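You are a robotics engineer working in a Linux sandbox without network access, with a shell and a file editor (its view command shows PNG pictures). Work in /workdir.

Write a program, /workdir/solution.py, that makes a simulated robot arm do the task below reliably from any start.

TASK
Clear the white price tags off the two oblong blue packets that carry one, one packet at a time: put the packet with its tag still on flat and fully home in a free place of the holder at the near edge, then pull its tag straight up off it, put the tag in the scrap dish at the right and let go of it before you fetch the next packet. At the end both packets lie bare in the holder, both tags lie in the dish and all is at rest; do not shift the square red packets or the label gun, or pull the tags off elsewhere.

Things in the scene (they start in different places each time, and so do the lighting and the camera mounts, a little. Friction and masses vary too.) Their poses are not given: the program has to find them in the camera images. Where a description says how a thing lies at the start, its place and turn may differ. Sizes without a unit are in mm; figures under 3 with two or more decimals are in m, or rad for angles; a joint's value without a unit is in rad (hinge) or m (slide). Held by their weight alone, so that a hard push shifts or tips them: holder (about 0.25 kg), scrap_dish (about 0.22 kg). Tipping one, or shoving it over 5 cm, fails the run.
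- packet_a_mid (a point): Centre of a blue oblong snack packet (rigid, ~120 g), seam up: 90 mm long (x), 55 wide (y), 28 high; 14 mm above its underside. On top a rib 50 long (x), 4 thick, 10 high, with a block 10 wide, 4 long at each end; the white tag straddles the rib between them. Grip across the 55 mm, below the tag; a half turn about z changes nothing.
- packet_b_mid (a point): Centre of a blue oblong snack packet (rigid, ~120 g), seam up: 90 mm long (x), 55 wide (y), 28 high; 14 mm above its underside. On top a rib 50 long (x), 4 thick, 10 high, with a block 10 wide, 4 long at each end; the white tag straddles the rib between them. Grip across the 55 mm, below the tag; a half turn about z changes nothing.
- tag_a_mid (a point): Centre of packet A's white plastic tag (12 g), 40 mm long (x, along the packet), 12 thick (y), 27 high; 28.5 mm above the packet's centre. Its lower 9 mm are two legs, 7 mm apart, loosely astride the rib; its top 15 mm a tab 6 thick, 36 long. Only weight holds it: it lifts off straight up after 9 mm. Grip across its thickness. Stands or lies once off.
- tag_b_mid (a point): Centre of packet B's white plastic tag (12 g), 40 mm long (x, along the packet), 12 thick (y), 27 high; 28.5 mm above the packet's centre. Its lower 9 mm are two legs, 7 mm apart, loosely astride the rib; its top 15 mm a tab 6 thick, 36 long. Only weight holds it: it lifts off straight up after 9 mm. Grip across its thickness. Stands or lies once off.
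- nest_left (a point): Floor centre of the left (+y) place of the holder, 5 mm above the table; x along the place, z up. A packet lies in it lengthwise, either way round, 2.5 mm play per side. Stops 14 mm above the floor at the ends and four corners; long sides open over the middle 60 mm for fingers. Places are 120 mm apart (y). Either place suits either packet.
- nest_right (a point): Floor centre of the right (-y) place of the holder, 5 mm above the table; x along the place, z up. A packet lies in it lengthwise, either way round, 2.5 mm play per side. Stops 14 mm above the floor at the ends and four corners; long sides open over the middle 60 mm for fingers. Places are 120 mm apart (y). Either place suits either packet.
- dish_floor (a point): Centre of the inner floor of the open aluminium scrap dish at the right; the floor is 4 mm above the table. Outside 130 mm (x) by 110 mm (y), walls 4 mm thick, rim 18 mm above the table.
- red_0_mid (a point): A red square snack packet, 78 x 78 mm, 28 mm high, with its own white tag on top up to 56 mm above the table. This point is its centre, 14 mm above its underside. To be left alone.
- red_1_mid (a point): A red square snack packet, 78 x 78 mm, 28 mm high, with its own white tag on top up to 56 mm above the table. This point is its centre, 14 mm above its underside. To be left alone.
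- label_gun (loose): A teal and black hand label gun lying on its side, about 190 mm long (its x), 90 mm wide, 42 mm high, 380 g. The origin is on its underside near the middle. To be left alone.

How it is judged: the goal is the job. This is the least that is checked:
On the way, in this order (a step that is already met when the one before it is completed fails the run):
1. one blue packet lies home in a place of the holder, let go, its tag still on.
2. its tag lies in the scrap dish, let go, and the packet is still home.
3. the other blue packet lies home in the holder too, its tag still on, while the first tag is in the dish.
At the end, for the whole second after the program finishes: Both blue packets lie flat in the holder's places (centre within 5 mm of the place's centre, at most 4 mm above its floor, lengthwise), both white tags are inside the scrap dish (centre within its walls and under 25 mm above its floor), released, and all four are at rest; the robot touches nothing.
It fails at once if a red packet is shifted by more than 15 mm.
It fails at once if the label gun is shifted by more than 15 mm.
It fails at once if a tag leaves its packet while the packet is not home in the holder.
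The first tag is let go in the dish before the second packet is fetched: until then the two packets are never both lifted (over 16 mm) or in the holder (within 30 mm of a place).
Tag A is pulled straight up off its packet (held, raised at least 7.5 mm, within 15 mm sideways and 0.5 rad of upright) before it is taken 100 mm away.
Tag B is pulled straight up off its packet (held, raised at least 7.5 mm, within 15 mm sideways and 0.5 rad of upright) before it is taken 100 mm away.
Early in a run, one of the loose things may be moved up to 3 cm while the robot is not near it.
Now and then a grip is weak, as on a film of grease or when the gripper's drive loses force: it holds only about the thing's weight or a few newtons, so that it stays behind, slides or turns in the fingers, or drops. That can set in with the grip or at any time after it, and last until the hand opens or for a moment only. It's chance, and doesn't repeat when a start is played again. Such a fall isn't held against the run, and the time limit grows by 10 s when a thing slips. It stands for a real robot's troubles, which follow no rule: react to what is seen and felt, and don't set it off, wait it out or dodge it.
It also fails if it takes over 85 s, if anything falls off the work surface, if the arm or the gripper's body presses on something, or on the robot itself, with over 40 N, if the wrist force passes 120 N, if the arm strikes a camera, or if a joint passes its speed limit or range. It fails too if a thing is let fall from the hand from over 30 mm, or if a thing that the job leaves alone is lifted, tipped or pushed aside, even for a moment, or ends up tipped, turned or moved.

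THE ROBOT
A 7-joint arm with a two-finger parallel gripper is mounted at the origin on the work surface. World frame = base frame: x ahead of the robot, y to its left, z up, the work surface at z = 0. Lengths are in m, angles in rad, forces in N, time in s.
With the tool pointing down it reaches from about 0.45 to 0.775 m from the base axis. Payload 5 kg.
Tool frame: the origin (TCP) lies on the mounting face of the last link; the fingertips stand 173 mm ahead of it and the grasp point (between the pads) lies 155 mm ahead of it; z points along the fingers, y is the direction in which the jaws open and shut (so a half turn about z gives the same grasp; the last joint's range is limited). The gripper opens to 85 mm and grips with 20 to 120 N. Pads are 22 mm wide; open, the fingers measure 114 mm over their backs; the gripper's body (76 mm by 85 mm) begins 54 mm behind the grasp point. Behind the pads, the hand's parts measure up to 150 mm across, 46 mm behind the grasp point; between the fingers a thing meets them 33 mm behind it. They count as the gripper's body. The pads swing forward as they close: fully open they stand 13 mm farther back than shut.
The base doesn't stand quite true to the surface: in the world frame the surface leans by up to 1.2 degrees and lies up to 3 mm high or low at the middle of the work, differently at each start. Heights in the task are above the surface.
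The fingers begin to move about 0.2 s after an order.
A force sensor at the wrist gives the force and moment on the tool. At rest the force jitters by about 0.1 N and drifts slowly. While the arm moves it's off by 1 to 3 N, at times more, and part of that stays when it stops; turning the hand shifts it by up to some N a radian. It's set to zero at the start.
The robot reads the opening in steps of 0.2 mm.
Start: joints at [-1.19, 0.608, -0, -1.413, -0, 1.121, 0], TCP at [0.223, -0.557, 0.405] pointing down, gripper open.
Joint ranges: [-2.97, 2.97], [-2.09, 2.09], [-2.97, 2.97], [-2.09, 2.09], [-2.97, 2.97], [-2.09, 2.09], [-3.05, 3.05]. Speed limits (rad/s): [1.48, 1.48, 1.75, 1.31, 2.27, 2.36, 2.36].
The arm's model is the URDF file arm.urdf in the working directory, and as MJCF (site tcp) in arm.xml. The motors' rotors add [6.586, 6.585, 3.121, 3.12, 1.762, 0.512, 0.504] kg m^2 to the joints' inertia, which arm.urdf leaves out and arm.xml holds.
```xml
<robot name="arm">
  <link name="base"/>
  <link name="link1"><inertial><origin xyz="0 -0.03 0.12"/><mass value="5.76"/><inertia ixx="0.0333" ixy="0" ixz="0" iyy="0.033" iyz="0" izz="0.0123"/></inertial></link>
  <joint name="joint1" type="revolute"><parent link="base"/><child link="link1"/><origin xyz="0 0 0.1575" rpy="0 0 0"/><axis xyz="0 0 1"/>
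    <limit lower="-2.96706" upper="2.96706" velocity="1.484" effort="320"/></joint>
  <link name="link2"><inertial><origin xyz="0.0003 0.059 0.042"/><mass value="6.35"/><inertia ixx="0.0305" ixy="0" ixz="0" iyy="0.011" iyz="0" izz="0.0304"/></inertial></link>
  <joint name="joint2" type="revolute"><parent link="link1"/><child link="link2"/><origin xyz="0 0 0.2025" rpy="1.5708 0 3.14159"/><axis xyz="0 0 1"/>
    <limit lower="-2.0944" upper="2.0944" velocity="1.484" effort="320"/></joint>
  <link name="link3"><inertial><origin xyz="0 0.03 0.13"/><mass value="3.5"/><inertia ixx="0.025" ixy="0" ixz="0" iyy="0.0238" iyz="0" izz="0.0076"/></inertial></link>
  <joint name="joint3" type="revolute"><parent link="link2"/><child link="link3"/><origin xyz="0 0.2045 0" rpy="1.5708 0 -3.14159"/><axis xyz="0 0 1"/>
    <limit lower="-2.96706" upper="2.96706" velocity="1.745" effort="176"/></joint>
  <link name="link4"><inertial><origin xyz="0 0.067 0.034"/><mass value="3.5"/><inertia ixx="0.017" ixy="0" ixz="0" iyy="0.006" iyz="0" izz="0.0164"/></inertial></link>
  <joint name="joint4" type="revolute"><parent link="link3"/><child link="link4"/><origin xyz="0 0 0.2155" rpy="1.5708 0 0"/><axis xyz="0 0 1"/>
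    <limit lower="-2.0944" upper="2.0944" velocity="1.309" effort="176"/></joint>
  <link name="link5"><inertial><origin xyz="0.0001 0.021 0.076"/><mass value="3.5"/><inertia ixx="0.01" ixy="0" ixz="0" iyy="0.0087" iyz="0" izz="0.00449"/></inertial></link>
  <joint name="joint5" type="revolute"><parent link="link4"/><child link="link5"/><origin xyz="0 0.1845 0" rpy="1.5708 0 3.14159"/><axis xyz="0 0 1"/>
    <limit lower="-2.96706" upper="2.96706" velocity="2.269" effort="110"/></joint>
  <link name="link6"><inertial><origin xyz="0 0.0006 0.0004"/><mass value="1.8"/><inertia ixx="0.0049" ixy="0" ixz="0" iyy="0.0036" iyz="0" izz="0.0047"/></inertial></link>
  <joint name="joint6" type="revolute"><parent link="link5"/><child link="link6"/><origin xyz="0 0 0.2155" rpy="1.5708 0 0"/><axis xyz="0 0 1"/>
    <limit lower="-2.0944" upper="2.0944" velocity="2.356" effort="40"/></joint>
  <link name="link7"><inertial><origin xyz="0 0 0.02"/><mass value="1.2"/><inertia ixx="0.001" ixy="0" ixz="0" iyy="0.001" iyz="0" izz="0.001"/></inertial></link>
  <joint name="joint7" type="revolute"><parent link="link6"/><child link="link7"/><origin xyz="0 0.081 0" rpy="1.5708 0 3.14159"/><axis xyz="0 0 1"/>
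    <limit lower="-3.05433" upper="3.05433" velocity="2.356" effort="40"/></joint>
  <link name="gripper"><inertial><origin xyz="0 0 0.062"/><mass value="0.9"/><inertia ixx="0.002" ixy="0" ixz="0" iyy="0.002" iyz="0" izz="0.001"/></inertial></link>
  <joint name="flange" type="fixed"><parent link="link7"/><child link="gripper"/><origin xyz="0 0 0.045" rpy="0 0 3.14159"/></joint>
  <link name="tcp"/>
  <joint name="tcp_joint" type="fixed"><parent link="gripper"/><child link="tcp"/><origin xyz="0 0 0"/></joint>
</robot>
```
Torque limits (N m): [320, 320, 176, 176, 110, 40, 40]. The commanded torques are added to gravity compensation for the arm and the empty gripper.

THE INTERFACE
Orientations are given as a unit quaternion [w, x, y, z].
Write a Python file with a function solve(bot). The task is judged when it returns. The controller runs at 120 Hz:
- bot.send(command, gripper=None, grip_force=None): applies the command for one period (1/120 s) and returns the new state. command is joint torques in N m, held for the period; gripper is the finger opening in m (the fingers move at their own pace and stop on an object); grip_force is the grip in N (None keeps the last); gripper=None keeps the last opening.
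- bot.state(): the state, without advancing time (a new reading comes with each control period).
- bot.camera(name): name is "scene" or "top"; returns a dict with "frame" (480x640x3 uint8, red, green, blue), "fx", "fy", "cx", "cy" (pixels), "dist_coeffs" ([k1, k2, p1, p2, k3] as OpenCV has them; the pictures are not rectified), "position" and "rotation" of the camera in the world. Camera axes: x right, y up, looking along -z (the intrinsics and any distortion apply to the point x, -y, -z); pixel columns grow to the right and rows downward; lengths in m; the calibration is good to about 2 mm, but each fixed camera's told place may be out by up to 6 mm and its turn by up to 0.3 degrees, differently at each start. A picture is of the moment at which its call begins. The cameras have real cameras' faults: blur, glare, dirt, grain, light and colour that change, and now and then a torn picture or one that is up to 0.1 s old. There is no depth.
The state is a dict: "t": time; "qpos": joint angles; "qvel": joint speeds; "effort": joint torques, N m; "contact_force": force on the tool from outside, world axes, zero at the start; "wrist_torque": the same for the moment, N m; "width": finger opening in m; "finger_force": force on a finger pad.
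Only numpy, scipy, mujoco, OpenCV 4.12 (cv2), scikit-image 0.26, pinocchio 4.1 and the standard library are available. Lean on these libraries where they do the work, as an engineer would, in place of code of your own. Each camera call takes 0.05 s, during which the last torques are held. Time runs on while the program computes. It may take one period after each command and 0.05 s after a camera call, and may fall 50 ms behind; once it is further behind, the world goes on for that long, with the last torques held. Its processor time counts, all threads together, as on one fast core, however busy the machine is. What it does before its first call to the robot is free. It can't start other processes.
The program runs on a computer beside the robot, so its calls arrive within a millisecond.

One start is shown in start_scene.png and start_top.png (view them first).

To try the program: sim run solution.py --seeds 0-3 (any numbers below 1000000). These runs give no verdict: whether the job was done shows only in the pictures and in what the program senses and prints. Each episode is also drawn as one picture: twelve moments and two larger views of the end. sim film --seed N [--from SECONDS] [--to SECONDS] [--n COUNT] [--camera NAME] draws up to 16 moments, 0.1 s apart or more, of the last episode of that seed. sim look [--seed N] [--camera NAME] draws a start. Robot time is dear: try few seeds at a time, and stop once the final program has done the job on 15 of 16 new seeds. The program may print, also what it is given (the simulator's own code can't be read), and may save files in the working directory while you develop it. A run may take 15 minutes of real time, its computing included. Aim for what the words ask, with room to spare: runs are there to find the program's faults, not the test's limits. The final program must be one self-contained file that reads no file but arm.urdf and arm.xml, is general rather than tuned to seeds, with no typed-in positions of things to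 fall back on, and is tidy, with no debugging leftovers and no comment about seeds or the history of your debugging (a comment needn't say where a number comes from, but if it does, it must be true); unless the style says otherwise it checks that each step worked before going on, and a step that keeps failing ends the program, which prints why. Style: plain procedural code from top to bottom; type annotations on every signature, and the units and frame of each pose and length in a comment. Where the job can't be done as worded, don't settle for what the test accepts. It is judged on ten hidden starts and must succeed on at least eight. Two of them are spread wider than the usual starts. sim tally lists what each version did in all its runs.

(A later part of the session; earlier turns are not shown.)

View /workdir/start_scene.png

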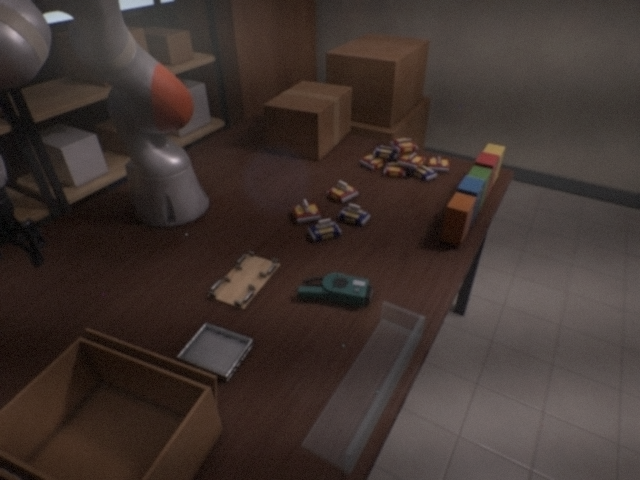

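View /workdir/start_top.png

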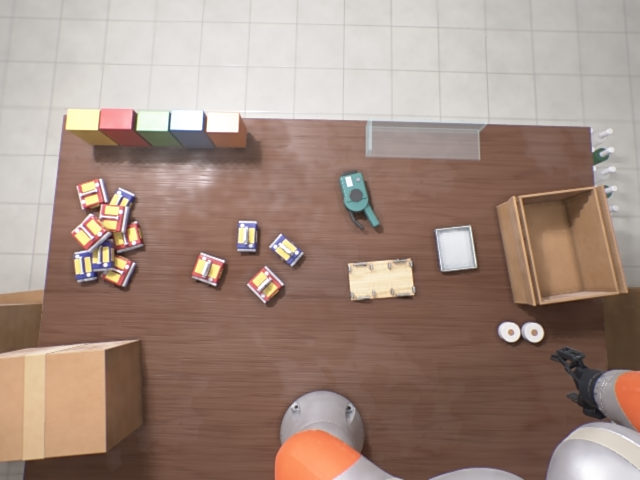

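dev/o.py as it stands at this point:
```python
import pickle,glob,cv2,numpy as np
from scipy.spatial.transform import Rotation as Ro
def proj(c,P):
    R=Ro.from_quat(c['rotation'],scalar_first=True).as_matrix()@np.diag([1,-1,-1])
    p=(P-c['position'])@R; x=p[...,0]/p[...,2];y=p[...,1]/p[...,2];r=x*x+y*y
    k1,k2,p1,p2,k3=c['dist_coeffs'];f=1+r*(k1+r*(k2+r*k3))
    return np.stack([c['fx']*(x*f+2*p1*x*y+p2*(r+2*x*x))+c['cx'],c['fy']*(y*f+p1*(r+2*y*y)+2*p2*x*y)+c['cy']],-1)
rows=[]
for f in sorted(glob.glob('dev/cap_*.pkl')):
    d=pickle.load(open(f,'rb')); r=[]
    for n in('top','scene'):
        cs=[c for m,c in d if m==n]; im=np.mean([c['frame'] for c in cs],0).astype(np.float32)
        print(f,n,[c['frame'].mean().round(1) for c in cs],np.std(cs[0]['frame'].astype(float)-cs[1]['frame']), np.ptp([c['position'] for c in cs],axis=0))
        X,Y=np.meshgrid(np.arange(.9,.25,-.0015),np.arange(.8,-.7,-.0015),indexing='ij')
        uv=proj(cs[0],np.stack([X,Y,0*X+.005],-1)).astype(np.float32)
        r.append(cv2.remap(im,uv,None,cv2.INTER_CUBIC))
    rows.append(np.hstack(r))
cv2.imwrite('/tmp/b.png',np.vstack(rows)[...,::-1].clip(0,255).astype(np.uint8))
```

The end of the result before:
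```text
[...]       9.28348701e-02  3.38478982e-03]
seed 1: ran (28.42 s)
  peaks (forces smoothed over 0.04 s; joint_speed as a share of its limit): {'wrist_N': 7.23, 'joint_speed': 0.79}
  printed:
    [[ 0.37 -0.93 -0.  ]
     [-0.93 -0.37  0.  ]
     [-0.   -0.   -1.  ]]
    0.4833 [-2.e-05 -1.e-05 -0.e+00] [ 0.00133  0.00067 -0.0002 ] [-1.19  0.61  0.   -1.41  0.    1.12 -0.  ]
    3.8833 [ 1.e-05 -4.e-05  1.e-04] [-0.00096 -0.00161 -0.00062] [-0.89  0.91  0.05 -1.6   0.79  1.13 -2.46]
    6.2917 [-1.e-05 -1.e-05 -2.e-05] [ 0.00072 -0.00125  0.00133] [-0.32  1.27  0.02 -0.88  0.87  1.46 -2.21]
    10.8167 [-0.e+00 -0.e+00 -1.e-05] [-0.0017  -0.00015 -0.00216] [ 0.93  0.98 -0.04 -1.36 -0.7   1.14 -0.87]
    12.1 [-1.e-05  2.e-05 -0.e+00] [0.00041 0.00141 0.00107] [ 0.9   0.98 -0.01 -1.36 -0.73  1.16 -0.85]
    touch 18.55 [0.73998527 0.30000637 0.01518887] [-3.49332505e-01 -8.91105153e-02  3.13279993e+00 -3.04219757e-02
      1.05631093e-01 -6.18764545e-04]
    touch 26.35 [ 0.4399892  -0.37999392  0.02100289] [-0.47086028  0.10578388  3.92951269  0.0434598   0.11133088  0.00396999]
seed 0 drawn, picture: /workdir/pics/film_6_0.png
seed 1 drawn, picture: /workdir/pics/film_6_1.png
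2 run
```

```bash
cd /workdir; python3 -c "import matplotlib" ; cat > dev/v1.py <<'E'
import pickle,glob,cv2,numpy as np
exec(open('dev/o.py').read().split('rows=[]')[0])
rows=[]
for f in sorted(glob.glob('dev/e1_*.pkl')):
    shots,L=pickle.load(open(f,'rb')); r=[];r2=[]
    for p,R,w,fr in shots[1:]:
        for c,rr in((fr[0],r),(fr[3],r2)):
            u,v=proj(c,p).round().astype(int); im=c['frame'][v-35:v+35,u-35:u+35]
            if rr is r2: im=cv2.convertScaleAbs(im,alpha=2.5)
            im=cv2.resize(im,None,fx=7,fy=7,interpolation=cv2.INTER_CUBIC)
            tip=.1602+np.sqrt(.0575**2-(.037-(.0854-w)/2)**2)-.044-.155
            for sx in(-1,1):
              for sy in(-1,1):
                for z in(tip,tip-.0375):
                    q=(proj(c,p+R@[sx*.011,sy*w/2,z])-[u-35,v-35]+.5)*7
                    cv2.circle(im,tuple(q.astype(int)),2,(0,255,0),-1)
            rr.append(im)
    rows+=[np.hstack(r),np.hstack(r2)]
    np.set_printoptions(precision=2,suppress=True,linewidth=200)
    for l in L[::25]: print('%.2f'%l[0],(l[4:7]-l[1:4])*1e3,l[7:10],l[10:13],l[13]*1e3,l[29:36])
    break
cv2.imwrite('/tmp/b.png',np.vstack(rows)[...,::-1])
E
python3 dev/v1.py
```

View /tmp/b.png

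```text
0.01 [ 0.  0. -0.] [-0.36 -0.01  0.09] [-0.   -0.01  0.01] 85.47 [0. 0. 0. 0. 0. 0. 0.]
0.32 [0.38 0.12 0.05] [ 0.68 -0.02  0.13] [ 0.01 -0.02  0.01] 85.008 [-0.02  0.   -0.03  0.   -0.    0.01 -0.01]
0.62 [-0.62 -0.24 -0.01] [-0.76 -0.33 -0.06] [-0.04  0.02  0.01] 85.008 [-0.4   0.04 -0.39  0.01 -0.03  0.07  0.03]
0.83 [-0.17 -0.07  0.01] [-1.04 -0.77  0.49] [-0.04  0.07 -0.  ] 65.83500000000001 [-0.1  -0.02  0.03 -0.09  0.07 -0.1  -0.25]
1.04 [-0.04 -0.01  0.02] [-0.53  0.01  0.62] [-0.04  0.12 -0.01] 49.896 [-0.05 -0.04  0.14 -0.14  0.16 -0.21 -0.55]
1.25 [-0.02 -0.01  0.03] [-1.17 -0.23  0.33] [-0.03  0.23  0.  ] 49.896 [-0.09  0.    0.18 -0.15  0.25 -0.23 -0.86]
1.46 [ 0.   -0.01  0.02] [-0.96 -0.7  -0.41] [-0.12  0.32 -0.01] 49.896 [-0.08  0.08  0.17 -0.09  0.3  -0.13 -1.08]
1.67 [0.01 0.   0.01] [-0.5 -1.1  0.1] [-0.21  0.47  0.01] 49.896 [-0.02  0.14  0.09  0.02  0.23  0.04 -1.09]
1.88 [ 0.02  0.01 -0.  ] [-1.04 -0.85 -0.25] [-0.38  0.51  0.01] 49.896 [ 0.11  0.13 -0.05  0.1   0.09  0.19 -0.91]
2.08 [ 0.02  0.03 -0.01] [-1.13 -0.78 -0.77] [-0.49  0.51  0.04] 49.896 [ 0.18  0.07 -0.14  0.09 -0.01  0.22 -0.64]
2.29 [ 0.01  0.04 -0.02] [-0.39 -0.33 -0.56] [-0.64  0.47  0.04] 49.896 [ 0.16 -0.01 -0.2   0.07  0.    0.17 -0.38]
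2.50 [0.02 0.03 0.01] [-1.11 -0.86 -1.  ] [-0.72  0.44  0.03] 49.896 [ 0.09 -0.05 -0.2   0.02  0.04  0.11 -0.18]
2.71 [-0.01  0.01 -0.01] [-0.93 -0.61 -1.23] [-0.75  0.41  0.03] 49.896 [ 0.03 -0.06 -0.17 -0.01  0.07  0.06 -0.02]
2.92 [-0.02 -0.03  0.01] [-0.85 -1.3  -0.83] [-0.76  0.4   0.03] 49.896 [ 0.01 -0.05 -0.12 -0.02  0.07  0.03  0.05]
3.12 [-0.03 -0.01  0.25] [-0.97 -1.3   1.71] [-0.69  0.35  0.03] 49.896 [ 0.01  0.24 -0.04 -0.    0.05 -0.14 -0.14]
3.33 [-0.02  0.01 -0.39] [-0.83 -1.4  -4.09] [-0.84  0.44  0.03] 49.896 [ 0.01  0.01  0.    0.03  0.03 -0.02 -0.08]
3.54 [ 0.01 -0.01  0.1 ] [-1.27 -1.49 -0.63] [-0.76  0.41  0.04] 49.896 [ 0.01 -0.12 -0.01 -0.03 -0.01  0.08  0.04]
3.95 [-0.03 -0.07  0.03] [-0.68  0.04 -1.04] [-0.73  0.41  0.04] 49.896 [ 0.78  0.33  0.66 -0.11  0.04  0.51 -0.11]
4.16 [0.06 0.36 0.  ] [-2.19 -2.97 -0.87] [-0.77  0.44  0.05] 49.896 [ 0.39  0.15  0.05  0.11  0.09  0.24 -0.02]
4.37 [-0.01  0.07 -0.  ] [-2.86 -1.65 -1.21] [-0.82  0.38  0.06] 49.896 [ 0.23  0.15  0.02  0.26 -0.01  0.15  0.15]
4.58 [-0.    0.04 -0.01] [-1.67 -2.1  -1.27] [-0.86  0.32  0.03] 49.896 [ 0.22  0.15 -0.01  0.33 -0.02  0.18  0.18]
4.78 [0.02 0.06 0.01] [-1.15 -2.64 -0.95] [-0.91  0.2   0.02] 49.896 [ 0.19  0.15 -0.06  0.34  0.    0.21  0.17]
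4.99 [ 0.02  0.09 -0.01] [ 1.09 -1.37 -0.47] [-0.91  0.08 -0.  ] 49.896 [ 0.1   0.1  -0.11  0.26  0.04  0.18  0.14]
5.20 [0.03 0.04 0.01] [ 0.11 -1.41 -1.72] [-0.93  0.01 -0.01] 49.896 [-0.02  0.03 -0.13  0.11  0.04  0.12  0.07]
5.41 [0.02 0.03 0.02] [-0.44  0.01 -1.34] [-0.91 -0.02 -0.  ] 49.896 [-0.1  -0.05 -0.11 -0.08  0.02  0.02 -0.01]
5.62 [-0.01 -0.05  0.02] [-0.74 -1.19 -0.42] [-0.94 -0.    0.03] 49.896 [-0.09 -0.07 -0.06 -0.16  0.01 -0.02 -0.06]
5.83 [-0.01 -0.02 -0.01] [-0.93 -1.73 -0.8 ] [-0.95  0.01  0.04] 49.896 [-0.02 -0.02 -0.01 -0.03  0.01  0.01 -0.03]
6.18 [-0.59 -0.25 -0.76] [-0.48 -1.31  0.49] [-0.92 -0.02  0.02] 49.896 [-0.17  0.03  0.32 -0.05 -0.36 -0.13  0.1 ]
6.44 [-0.48 -0.19 -0.63] [-1.06 -1.54 -1.  ] [-0.96 -0.01  0.05] 49.896 [ 0.03  0.33 -0.57 -0.54 -0.04  0.12 -0.1 ]
6.65 [-0.13 -0.04 -0.17] [-0.59 -1.8  -1.16] [-0.95 -0.    0.04] 49.896 [ 0.05 -0.   -0.11 -0.14 -0.03 -0.04 -0.05]
6.86 [ 0. -0.  0.] [-0.63 -2.12 -0.45] [-0.94 -0.01  0.04] 49.896 [ 0.07 -0.09 -0.05 -0.15 -0.04 -0.13 -0.04]
7.07 [-0.    0.    0.03] [-0.87 -2.26 -0.59] [-0.88  0.01  0.03] 49.896 [ 0.09 -0.11 -0.06 -0.19 -0.08 -0.23 -0.03]
7.28 [-0.01 -0.02  0.01] [-0.62 -2.5  -1.32] [-0.86  0.01  0.03] 49.896 [ 0.12 -0.13 -0.06 -0.22 -0.1  -0.3  -0.01]
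7.48 [-0.02  0.    0.01] [-0.47 -1.77 -0.77] [-0.78  0.    0.03] 49.896 [ 0.16 -0.13 -0.08 -0.22 -0.14 -0.37  0.07]
7.69 [ 0.01 -0.02  0.04] [-0.73 -2.02 -0.08] [-0.65  0.01  0.02] 49.896 [ 0.22 -0.1  -0.12 -0.17 -0.19 -0.4   0.19]
7.90 [0.01 0.03 0.04] [-0.53 -1.49  0.1 ] [-0.52  0.06  0.02] 49.896 [ 0.27 -0.05 -0.19 -0.13 -0.27 -0.36  0.35]
8.11 [0.03 0.01 0.03] [-0.36 -2.36  0.43] [-0.36  0.05  0.02] 49.896 [ 0.3   0.01 -0.25 -0.06 -0.35 -0.24  0.52]
8.32 [0.03 0.02 0.03] [-0.37 -2.35  0.15] [-0.16  0.12  0.01] 49.896 [ 0.3   0.07 -0.28 -0.01 -0.41 -0.07  0.61]
8.53 [0.05 0.   0.04] [-0.52 -1.05 -0.19] [0.01 0.2  0.02] 49.896 [ 0.2   0.12 -0.21  0.05 -0.37  0.1   0.58]
8.73 [ 0.02 -0.02 -0.  ] [ 0.41 -1.66  0.7 ] [0.16 0.25 0.01] 49.896 [ 0.06  0.11 -0.07  0.07 -0.3   0.23  0.46]
8.94 [ 0.03 -0.02  0.02] [-1.06 -2.44  0.08] [0.26 0.3  0.  ] 49.896 [-0.05  0.06  0.04  0.08 -0.22  0.28  0.32]
9.15 [ 0.01 -0.01  0.  ] [-0.07 -1.76  0.58] [ 0.4   0.34 -0.01] 49.896 [-0.09  0.04  0.08  0.06 -0.14  0.26  0.2 ]
9.36 [-0.   -0.01  0.01] [-0.23 -1.38  0.39] [0.45 0.35 0.01] 49.896 [-0.11  0.01  0.07  0.03 -0.07  0.2   0.1 ]
9.57 [ 0.01 -0.01  0.02] [-0.23 -2.05  0.7 ] [ 0.5   0.41 -0.01] 49.896 [-0.1  -0.    0.06  0.   -0.04  0.12  0.05]
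9.78 [ 0.01 -0.01  0.  ] [-0.42 -2.    0.46] [ 0.51  0.43 -0.01] 49.896 [-0.08 -0.03  0.05 -0.01 -0.01  0.06  0.03]
9.98 [ 0.01 -0.02  0.02] [-0.37 -2.1   0.53] [ 0.5   0.42 -0.02] 49.896 [-0.06 -0.03  0.04 -0.03 -0.01  0.02  0.02]
10.19 [ 0.01 -0.01 -0.01] [ 0.05 -1.75  0.81] [0.52 0.41 0.02] 49.896 [-0.04 -0.01  0.04 -0.02  0.    0.    0.03]
10.40 [-0.    0.01  0.  ] [-0.2  -2.08  0.7 ] [ 0.52  0.4  -0.01] 49.896 [ 0.    0.    0.02 -0.01 -0.01  0.01  0.02]
10.81 [-0.25 -1.06 -1.02] [-2.21 -5.31 -7.3 ] [ 0.61  0.69 -0.16] 49.896 [ 0.73 -0.   -1.17  0.03  0.99 -0.43 -0.55]
11.02 [0.05 0.19 0.19] [-0.08 -2.18  0.43] [ 0.5   0.42 -0.01] 49.896 [-0.1  -0.19  0.31  0.09 -0.25  0.06  0.13]
11.22 [0.02 0.05 0.05] [-0.06 -2.04  0.59] [ 0.52  0.42 -0.01] 20.559 [-0.02 -0.02  0.05  0.01 -0.05  0.02  0.03]
11.43 [-0.01  0.02 -0.  ] [-0.24 -1.87  0.53] [ 0.54  0.42 -0.01] 0.0 [-0.01 -0.    0.01 -0.01 -0.01  0.    0.02]
11.64 [-0.    0.01 -0.01] [-0.58 -2.12  0.67] [ 0.53  0.41 -0.02] 0.0 [-0.01 -0.    0.01 -0.   -0.01 -0.    0.  ]
12.00 [ 0.98 -0.07  0.68] [ 2.96 -1.68  2.52] [0.49 0.24 0.09] 0.0 [ 0.12 -0.01 -0.18  0.02  0.11 -0.05 -0.07]
12.26 [ 0.64 -0.09  0.5 ] [-0.04 -1.86  0.73] [ 0.53  0.43 -0.  ] 0.0 [-0.42 -0.3  -0.15  0.37 -0.48  0.02  0.14]
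12.47 [ 0.13 -0.01  0.1 ] [-0.56 -1.77  0.72] [ 0.51  0.43 -0.02] 0.0 [-0.08 -0.05 -0.    0.06 -0.08 -0.02 -0.02]
12.68 [ 0.02 -0.02  0.01] [-0.54 -2.03  0.44] [ 0.5   0.45 -0.03] 0.0 [-0.04 -0.02  0.02  0.   -0.02 -0.04 -0.08]
12.88 [ 0. -0. -0.] [-0.37 -1.92  0.83] [0.49 0.41 0.01] 0.0 [-0.03 -0.02  0.02 -0.   -0.02 -0.07 -0.13]
13.09 [ 0.01 -0.01  0.02] [-0.31 -1.7   0.57] [ 0.48  0.42 -0.01] 0.0 [-0.05 -0.01  0.03 -0.   -0.02 -0.08 -0.18]
13.30 [0.01 0.02 0.01] [ 0.17 -2.22  0.23] [ 0.44  0.42 -0.02] 0.0 [-0.06 -0.01  0.03 -0.01  0.   -0.1  -0.23]
13.51 [-0.    0.01  0.01] [-0.48 -1.46  0.39] [ 0.42  0.45 -0.01] 0.0 [-0.07  0.    0.05 -0.    0.01 -0.1  -0.3 ]
13.72 [ 0.   -0.02 -0.  ] [-0.4  -1.52  0.42] [ 0.36  0.39 -0.01] 0.0 [-0.07  0.    0.06  0.02  0.02 -0.1  -0.36]
13.93 [ 0.02 -0.01  0.01] [-0.29 -2.46  0.9 ] [ 0.32  0.41 -0.01] 0.0 [-0.08  0.01  0.07  0.04  0.06 -0.1  -0.42]
14.13 [ 0. -0.  0.] [ 0.1  -1.82  0.41] [ 0.27  0.37 -0.02] 0.0 [-0.09  0.02  0.1   0.07  0.1  -0.07 -0.48]
14.34 [ 0.01 -0.01  0.  ] [ 0.14 -1.71  0.69] [0.22 0.35 0.  ] 0.0 [-0.08  0.04  0.08  0.11  0.14  0.   -0.53]
14.55 [0. 0. 0.] [ 0.61 -1.72  0.32] [0.16 0.29 0.  ] 0.0 [-0.07  0.05  0.09  0.11  0.15  0.05 -0.54]
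14.76 [-0.   -0.   -0.02] [ 0.5  -1.68  0.63] [0.13 0.27 0.01] 0.0 [-0.05  0.07  0.05  0.15  0.16  0.1  -0.53]
14.97 [0.01 0.   0.  ] [ 0.23 -1.69  0.65] [0.06 0.2  0.  ] 0.0 [-0.    0.08  0.03  0.17  0.15  0.16 -0.48]
15.18 [ 0.   -0.01 -0.02] [ 0.77 -1.17  0.69] [ 0.04  0.15 -0.  ] 0.0 [ 0.02  0.09  0.    0.19  0.13  0.2  -0.41]
15.38 [0.   0.01 0.02] [ 0.91 -2.04  0.48] [0.   0.13 0.01] 0.0 [ 0.03  0.07 -0.02  0.2   0.1   0.22 -0.34]
15.59 [-0.01  0.01 -0.  ] [ 1.01 -1.83  0.31] [-0.01  0.06  0.01] 0.0 [ 0.05  0.07 -0.04  0.17  0.09  0.21 -0.26]
15.80 [-0.    0.    0.01] [ 1.01 -0.94  0.12] [-0.01  0.04  0.02] 0.0 [ 0.04  0.06 -0.05  0.15  0.07  0.18 -0.18]
16.01 [-0.   -0.   -0.01] [ 0.71 -1.29  0.54] [-0.04  0.01  0.  ] 0.0 [ 0.02  0.06 -0.04  0.12  0.05  0.14 -0.12]
16.22 [ 0.03 -0.03  0.01] [ 0.95 -1.33  0.31] [-0.04 -0.01  0.  ] 0.0 [-0.08  0.03  0.33  0.06 -0.33  0.12  0.65]
16.43 [-0.   -0.    0.02] [ 0.59 -1.43  0.05] [-0.04 -0.02  0.01] 0.0 [-0.03 -0.    0.21 -0.01 -0.21  0.06  0.11]
16.63 [-0.01  0.01  0.  ] [ 0.72 -1.27 -0.06] [-0.03 -0.04 -0.  ] 0.0 [ 0.01 -0.03  0.05 -0.05 -0.06  0.    0.01]
16.84 [0.01 0.01 0.04] [ 1.08 -1.12 -0.13] [-0.03 -0.03  0.  ] 0.0 [ 0.01 -0.03 -0.02 -0.06  0.03 -0.02  0.  ]
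17.05 [-0.02  0.03  0.28] [ 1.24 -1.68  3.74] [-0.03 -0.02 -0.  ] 0.0 [ 0.01  0.09 -0.04 -0.07  0.03 -0.1  -0.  ]
17.26 [-0.09 -0.02 -0.3 ] [ 0.86 -1.41 -1.52] [-0.05 -0.05  0.01] 0.0 [ 0.01  0.21 -0.02  0.09 -0.01 -0.23 -0.  ]
17.47 [0.1  0.02 0.07] [ 0.9  -1.61  0.3 ] [-0.04 -0.03  0.01] 0.0 [-0.01 -0.2   0.01  0.03  0.01  0.1   0.  ]
17.68 [-0.   -0.03  0.02] [ 0.66 -1.25 -0.11] [-0.06 -0.04 -0.01] 0.0 [ 0.   -0.03 -0.01  0.    0.    0.01  0.  ]
17.88 [0.   0.01 0.02] [ 0.95 -1.05  0.25] [-0.04 -0.03  0.01] 0.0 [ 0.   -0.    0.01  0.   -0.01 -0.   -0.  ]
18.09 [0.   0.01 0.01] [ 0.61 -1.27  0.4 ] [-0.03 -0.04  0.01] 0.0 [-0.    0.01  0.   -0.   -0.   -0.01 -0.01]
18.30 [0.04 0.03 0.15] [ 0.51 -1.15  4.85] [0.02 0.11 0.  ] 0.0 [-0.01  0.14 -0.05 -0.15 -0.03 -0.2   0.  ]
18.51 [ 0.02 -0.03 -0.29] [ 0.62 -1.14 -2.69] [-0.05 -0.04 -0.  ] 0.0 [-0.02 -0.2  -0.02 -0.19 -0.    0.1   0.01]
18.72 [-0.02  0.01  0.34] [ 1.04 -1.09  3.2 ] [-0.04 -0.01  0.02] 0.0 [ 0.01 -0.   -0.01  0.01  0.02  0.22 -0.  ]
18.93 [-0.05 -0.01 -0.19] [ 0.88 -1.44 -0.22] [-0.04 -0.05  0.02] 0.0 [-0.01  0.16 -0.01 -0.03 -0.01 -0.13  0.  ]
19.13 [-0.01  0.01 -0.05] [ 0.96 -1.15 -0.01] [-0.01 -0.03  0.01] 0.0 [-0.01  0.02 -0.01 -0.03 -0.01 -0.03 -0.  ]
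19.34 [-0.   -0.   -0.02] [ 0.62 -1.02 -0.57] [-0.02 -0.01  0.01] 0.0 [-0.04 -0.01 -0.01 -0.05  0.01 -0.01 -0.01]
19.55 [-0.   -0.01  0.  ] [ 0.92 -1.02 -0.3 ] [-0.02 -0.05  0.01] 0.0 [-0.04 -0.04 -0.02 -0.08  0.02 -0.04 -0.02]
19.76 [-0.01  0.01 -0.02] [ 0.76 -1.1  -0.05] [-0.02 -0.04  0.01] 0.0 [-0.06 -0.05 -0.01 -0.1   0.04 -0.07 -0.01]
19.97 [0.01 0.   0.02] [ 0.99 -1.48  0.38] [-0.   -0.02 -0.  ] 0.0 [-0.07 -0.06 -0.02 -0.13  0.04 -0.08 -0.  ]
20.18 [-0.01  0.   -0.01] [ 1.02 -1.32  0.6 ] [-0.01 -0.04  0.01] 0.0 [-0.06 -0.06 -0.01 -0.14  0.03 -0.1   0.  ]
20.38 [-0.01  0.01  0.01] [ 1.28 -0.87  0.15] [-0.02 -0.05  0.02] 0.0 [-0.07 -0.07 -0.02 -0.15  0.04 -0.12 -0.01]
20.59 [ 0.01 -0.    0.01] [ 1.88 -1.46 -0.53] [-0.04 -0.04  0.01] 0.0 [-0.07 -0.06  0.   -0.15  0.04 -0.12 -0.01]
20.80 [ 0.01 -0.    0.01] [ 0.8  -1.81  0.14] [-0.05 -0.03 -0.  ] 0.0 [-0.07 -0.06  0.01 -0.15  0.05 -0.11  0.  ]
21.01 [-0.01  0.01  0.  ] [ 0.2  -1.06 -0.26] [-0.04 -0.02 -0.  ] 0.0 [-0.08 -0.05  0.03 -0.14  0.04 -0.12  0.  ]
21.22 [-0.01  0.01  0.01] [ 2.24 -2.19  0.61] [-0.06 -0.04 -0.01] 0.0 [-0.08 -0.05  0.03 -0.13  0.03 -0.12 -0.  ]
21.43 [-0.01 -0.01 -0.02] [ 1.19 -0.86 -0.11] [-0.03 -0.04  0.03] 0.0 [-0.07 -0.04  0.04 -0.11  0.03 -0.12  0.01]
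21.63 [0. 0. 0.] [ 1.13 -1.41 -0.03] [-0.05 -0.04  0.02] 0.0 [-0.07 -0.04  0.06 -0.11  0.01 -0.12 -0.  ]
21.84 [-0.01  0.02 -0.02] [ 1.9  -1.58  0.57] [-0.07 -0.04  0.02] 0.0 [-0.06 -0.04  0.05 -0.1   0.01 -0.11 -0.01]
22.05 [-0.   -0.02  0.01] [ 0.55 -2.23  0.42] [-0.08 -0.02  0.03] 0.0 [-0.07 -0.04  0.05 -0.08  0.01 -0.11 -0.  ]
22.26 [-0.01 -0.02 -0.01] [ 0.11 -2.23  0.55] [-0.07 -0.01  0.01] 0.0 [-0.06 -0.03  0.06 -0.08  0.01 -0.09 -0.  ]
22.47 [-0.    0.   -0.01] [-0.33 -1.93 -0.15] [-0.09 -0.01  0.01] 0.0 [-0.05 -0.03  0.06 -0.07  0.01 -0.09 -0.  ]
22.68 [-0.    0.02  0.  ] [ 0.26 -2.46 -0.06] [-0.07 -0.01  0.01] 0.0 [-0.04 -0.02  0.06 -0.05  0.01 -0.06  0.  ]
22.88 [-0.01 -0.01 -0.  ] [ 0.72 -1.54 -0.03] [-0.04 -0.01  0.01] 0.0 [-0.04 -0.01  0.05 -0.03  0.   -0.06  0.  ]
23.09 [-0.01 -0.   -0.  ] [-0.31 -1.99  0.06] [-0.08 -0.01  0.02] 0.0 [-0.03 -0.02  0.05 -0.02  0.01 -0.06  0.  ]
23.30 [0.01 0.   0.03] [ 0.14 -1.95  0.61] [-0.07  0.01 -0.01] 0.0 [-0.02 -0.    0.05 -0.01  0.   -0.04  0.01]
23.51 [-0.01  0.01 -0.  ] [-0.08 -1.55 -0.17] [-0.09 -0.    0.01] 0.0 [-0.01  0.01  0.03 -0.    0.   -0.03  0.  ]
23.72 [-0.   -0.   -0.01] [-0.18 -1.86  0.28] [-0.05  0.02  0.03] 0.0 [-0.01  0.01  0.01 -0.01  0.01 -0.02  0.  ]
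23.93 [-0.01  0.   -0.01] [ 0.29 -2.51 -0.16] [-0.07  0.01  0.02] 0.0 [ 0.01  0.01  0.01  0.01  0.   -0.    0.01]
24.13 [-0.   -0.02  0.  ] [ 0.13 -2.06 -0.03] [-0.09  0.    0.02] 0.0 [ 0.01 -0.    0.01  0.02 -0.01 -0.01  0.  ]
24.34 [-0.01 -0.01  0.  ] [ 0.08 -2.59  0.25] [-0.07 -0.    0.01] 0.0 [ 0.01 -0.01 -0.    0.    0.    0.    0.01]
24.55 [-0.   -0.02  0.02] [ 0.36 -2.15 -0.14] [-0.06  0.    0.02] 0.0 [ 0.01 -0.    0.    0.01 -0.01 -0.01  0.01]
24.76 [-0.06  0.05  0.12] [-0.53 -2.04  1.48] [-0.07  0.01  0.02] 0.0 [ 0.07  0.32 -0.07 -0.02 -0.02 -0.34  0.  ]
24.97 [-0.02  0.02 -0.38] [-0.47 -1.79 -3.15] [-0.08  0.    0.02] 0.0 [ 0.02  0.03 -0.03  0.06  0.02 -0.12 -0.01]
25.18 [ 0.03 -0.01  0.15] [-0.01 -1.98 -0.01] [-0.07  0.01  0.01] 0.0 [-0.03 -0.16  0.04 -0.   -0.    0.12 -0.  ]
25.38 [-0.    0.    0.01] [-0.02 -1.99  0.  ] [-0.06 -0.01  0.01] 0.0 [-0.01 -0.    0.01 -0.   -0.   -0.01 -0.  ]
25.59 [ 0.01 -0.    0.01] [ 0.53 -2.26  0.42] [-0.06 -0.01  0.01] 0.0 [-0.01  0.01 -0.01  0.01 -0.   -0.02  0.01]
25.80 [-0.01 -0.   -0.02] [-0.37 -2.03 -0.15] [-0.06  0.01  0.02] 0.0 [ 0.    0.01 -0.02  0.01 -0.   -0.01 -0.01]
26.01 [-0.01 -0.   -0.01] [-0.04 -1.84  0.21] [-0.06 -0.01  0.01] 0.0 [-0.   -0.01 -0.   -0.   -0.01 -0.01 -0.01]
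26.22 [ 0.05 -0.02  0.11] [-0.38 -1.91  4.82] [0.01 0.08 0.02] 0.0 [-0.01  0.1  -0.02 -0.08 -0.03 -0.19  0.  ]
26.43 [-0.05  0.01 -0.42] [ 0.58 -2.68 -3.75] [-0.08 -0.02  0.02] 0.0 [-0.01 -0.03 -0.01 -0.12 -0.01 -0.09  0.  ]
26.63 [-0.01 -0.01  0.19] [-0.26 -0.99  1.64] [-0.06 -0.    0.02] 0.0 [-0.06 -0.27  0.09 -0.04  0.02  0.39  0.  ]
26.84 [-0.02  0.04  0.15] [-0.24 -2.    1.85] [-0.04 -0.01  0.01] 0.0 [ 0.02  0.24 -0.02 -0.01 -0.01 -0.11 -0.  ]
Traceback (most recent call last):
  File "<string>", line 1, in <module>
    import matplotlib
ModuleNotFoundError: No module named 'matplotlib'
```

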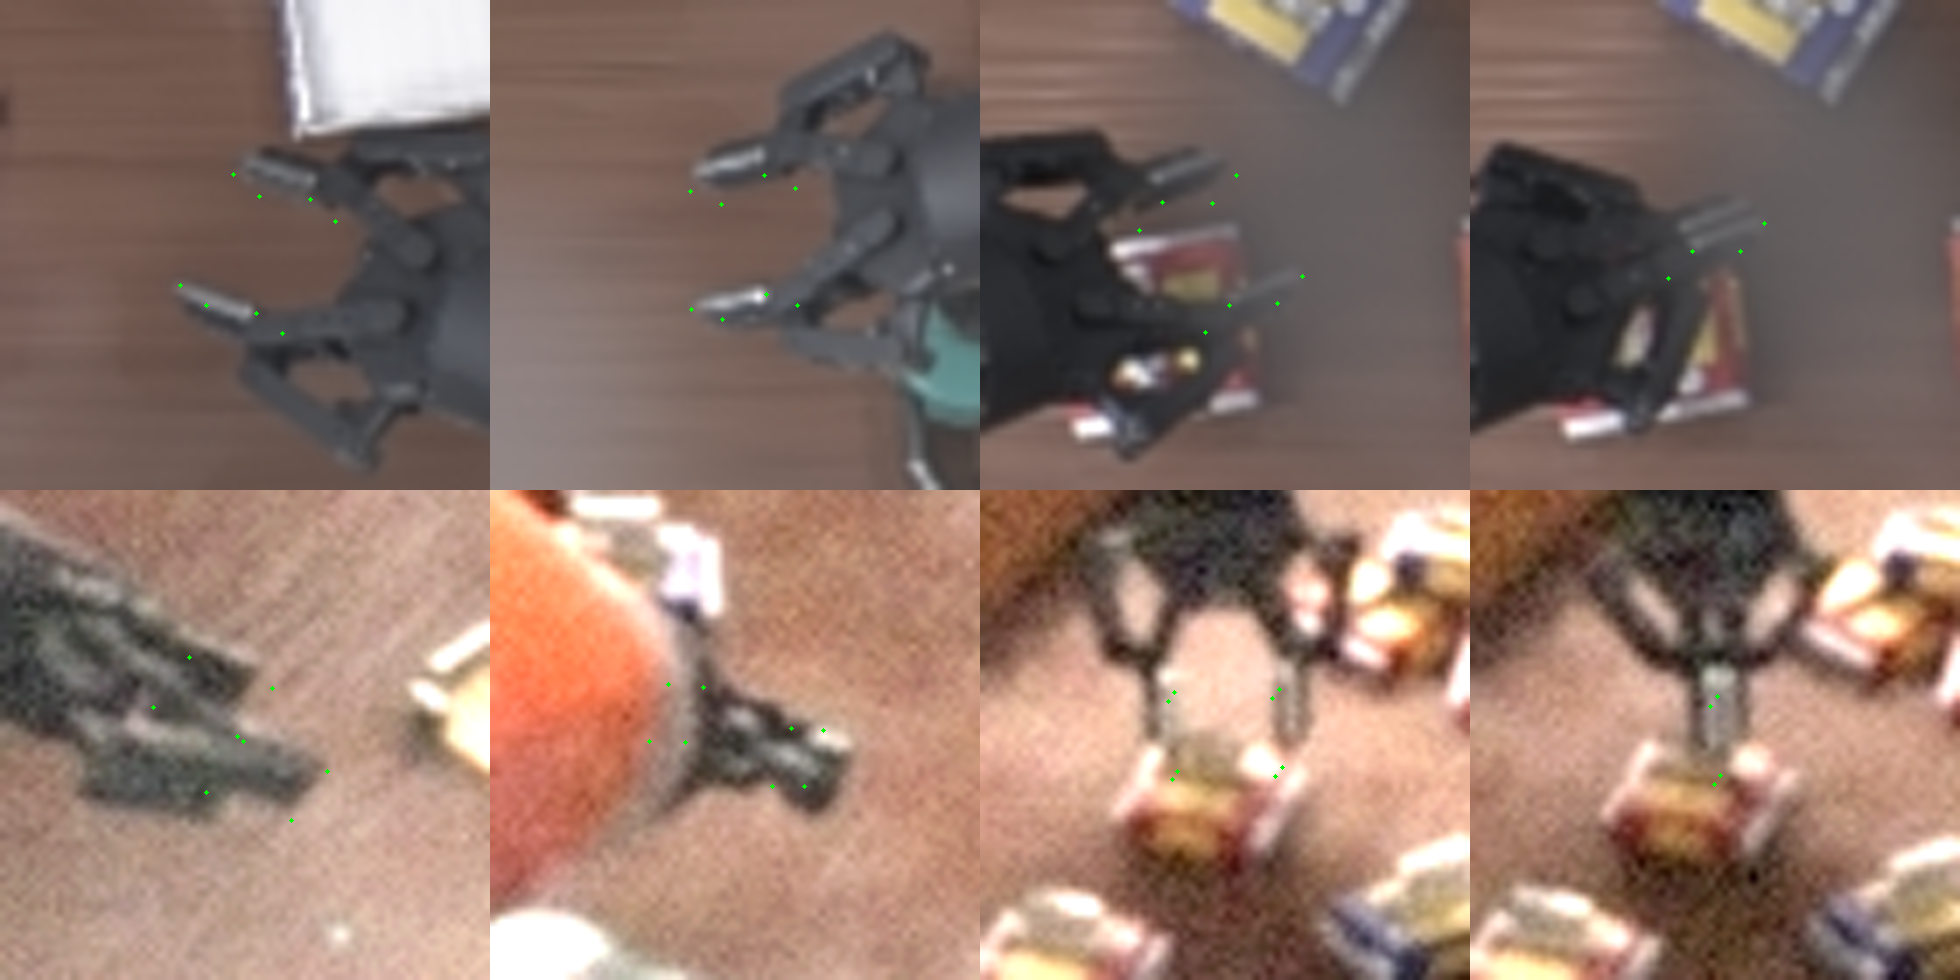

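```bash
cd /workdir; cat > dev/vis0.py <<'E'
import pickle,glob,cv2,numpy as np,time
from scipy.spatial.transform import Rotation as Ro
from scipy.optimize import least_squares
exec(open('dev/o.py').read().split('rows=[]')[0])
# manual rough poses from orthophoto: (row index order = sorted files)
def w(px,py,row): return (.9-(py-434*row)*.0015,.8-px*.0015)
P={0:[(272,207,.17),(225,320,-.62)],1:[(442,572,0),(383,714,1.57)],2:[(293,1052,1.05),(435,1082,.5)],3:[(370,1458,-.45),(502,1474,.55)]}
H={0:(670,304,.02),1:(544,732,-.16),2:(578,1131,-.18),3:(567,1585,.17)}
def crop(c,im,x,y,a,z,hx,hy,res):
    X,Y=np.meshgrid(np.arange(hx,-hx-1e-9,-res),np.arange(hy,-hy-1e-9,-res),indexing='ij')
    Pw=np.stack([x+np.cos(a)*X-np.sin(a)*Y,y+np.sin(a)*X+np.cos(a)*Y,0*X+z],-1)
    return cv2.remap(im,proj(c,Pw).astype(np.float32),None,cv2.INTER_LANCZOS4)
A=[];B=[];S=[]
for i,f in enumerate(sorted(glob.glob('dev/cap_*.pkl'))):
    d=pickle.load(open(f,'rb')); cs=[c for m,c in d if m=='top']; im=np.mean([c['frame'] for c in cs],0).astype(np.float32);c=cs[0]
    for px,py,a in P[i]:
        x,y=w(px,py,i); cp=c['position']; k=(cp[2]-.028)/(cp[2]-.005)
        A.append(crop(c,im,cp[0]+(x-cp[0])*k,cp[1]+(y-cp[1])*k,a,.028,.06,.05,.0004))
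    x,y=w(*H[i][:2],i);B.append(crop(c,im,x,y,H[i][2],.005,.07,.11,.00044))
    cs=[c for m,c in d if m=='scene']; im=np.mean([c['frame'] for c in cs],0).astype(np.float32);c=cs[0]
    S.append(crop(c,im,x,y,H[i][2],.005,.07,.11,.00044)*1.6)
a=np.hstack(A);b=np.hstack(B);s=np.hstack(S);n=min(a.shape[1],b.shape[1])
cv2.imwrite('/tmp/b.png',np.vstack([a[:,:n],b[:,:n],s[:,:n]])[...,::-1].clip(0,255).astype(np.uint8))
E
python3 dev/vis0.py
```

View /tmp/b.png

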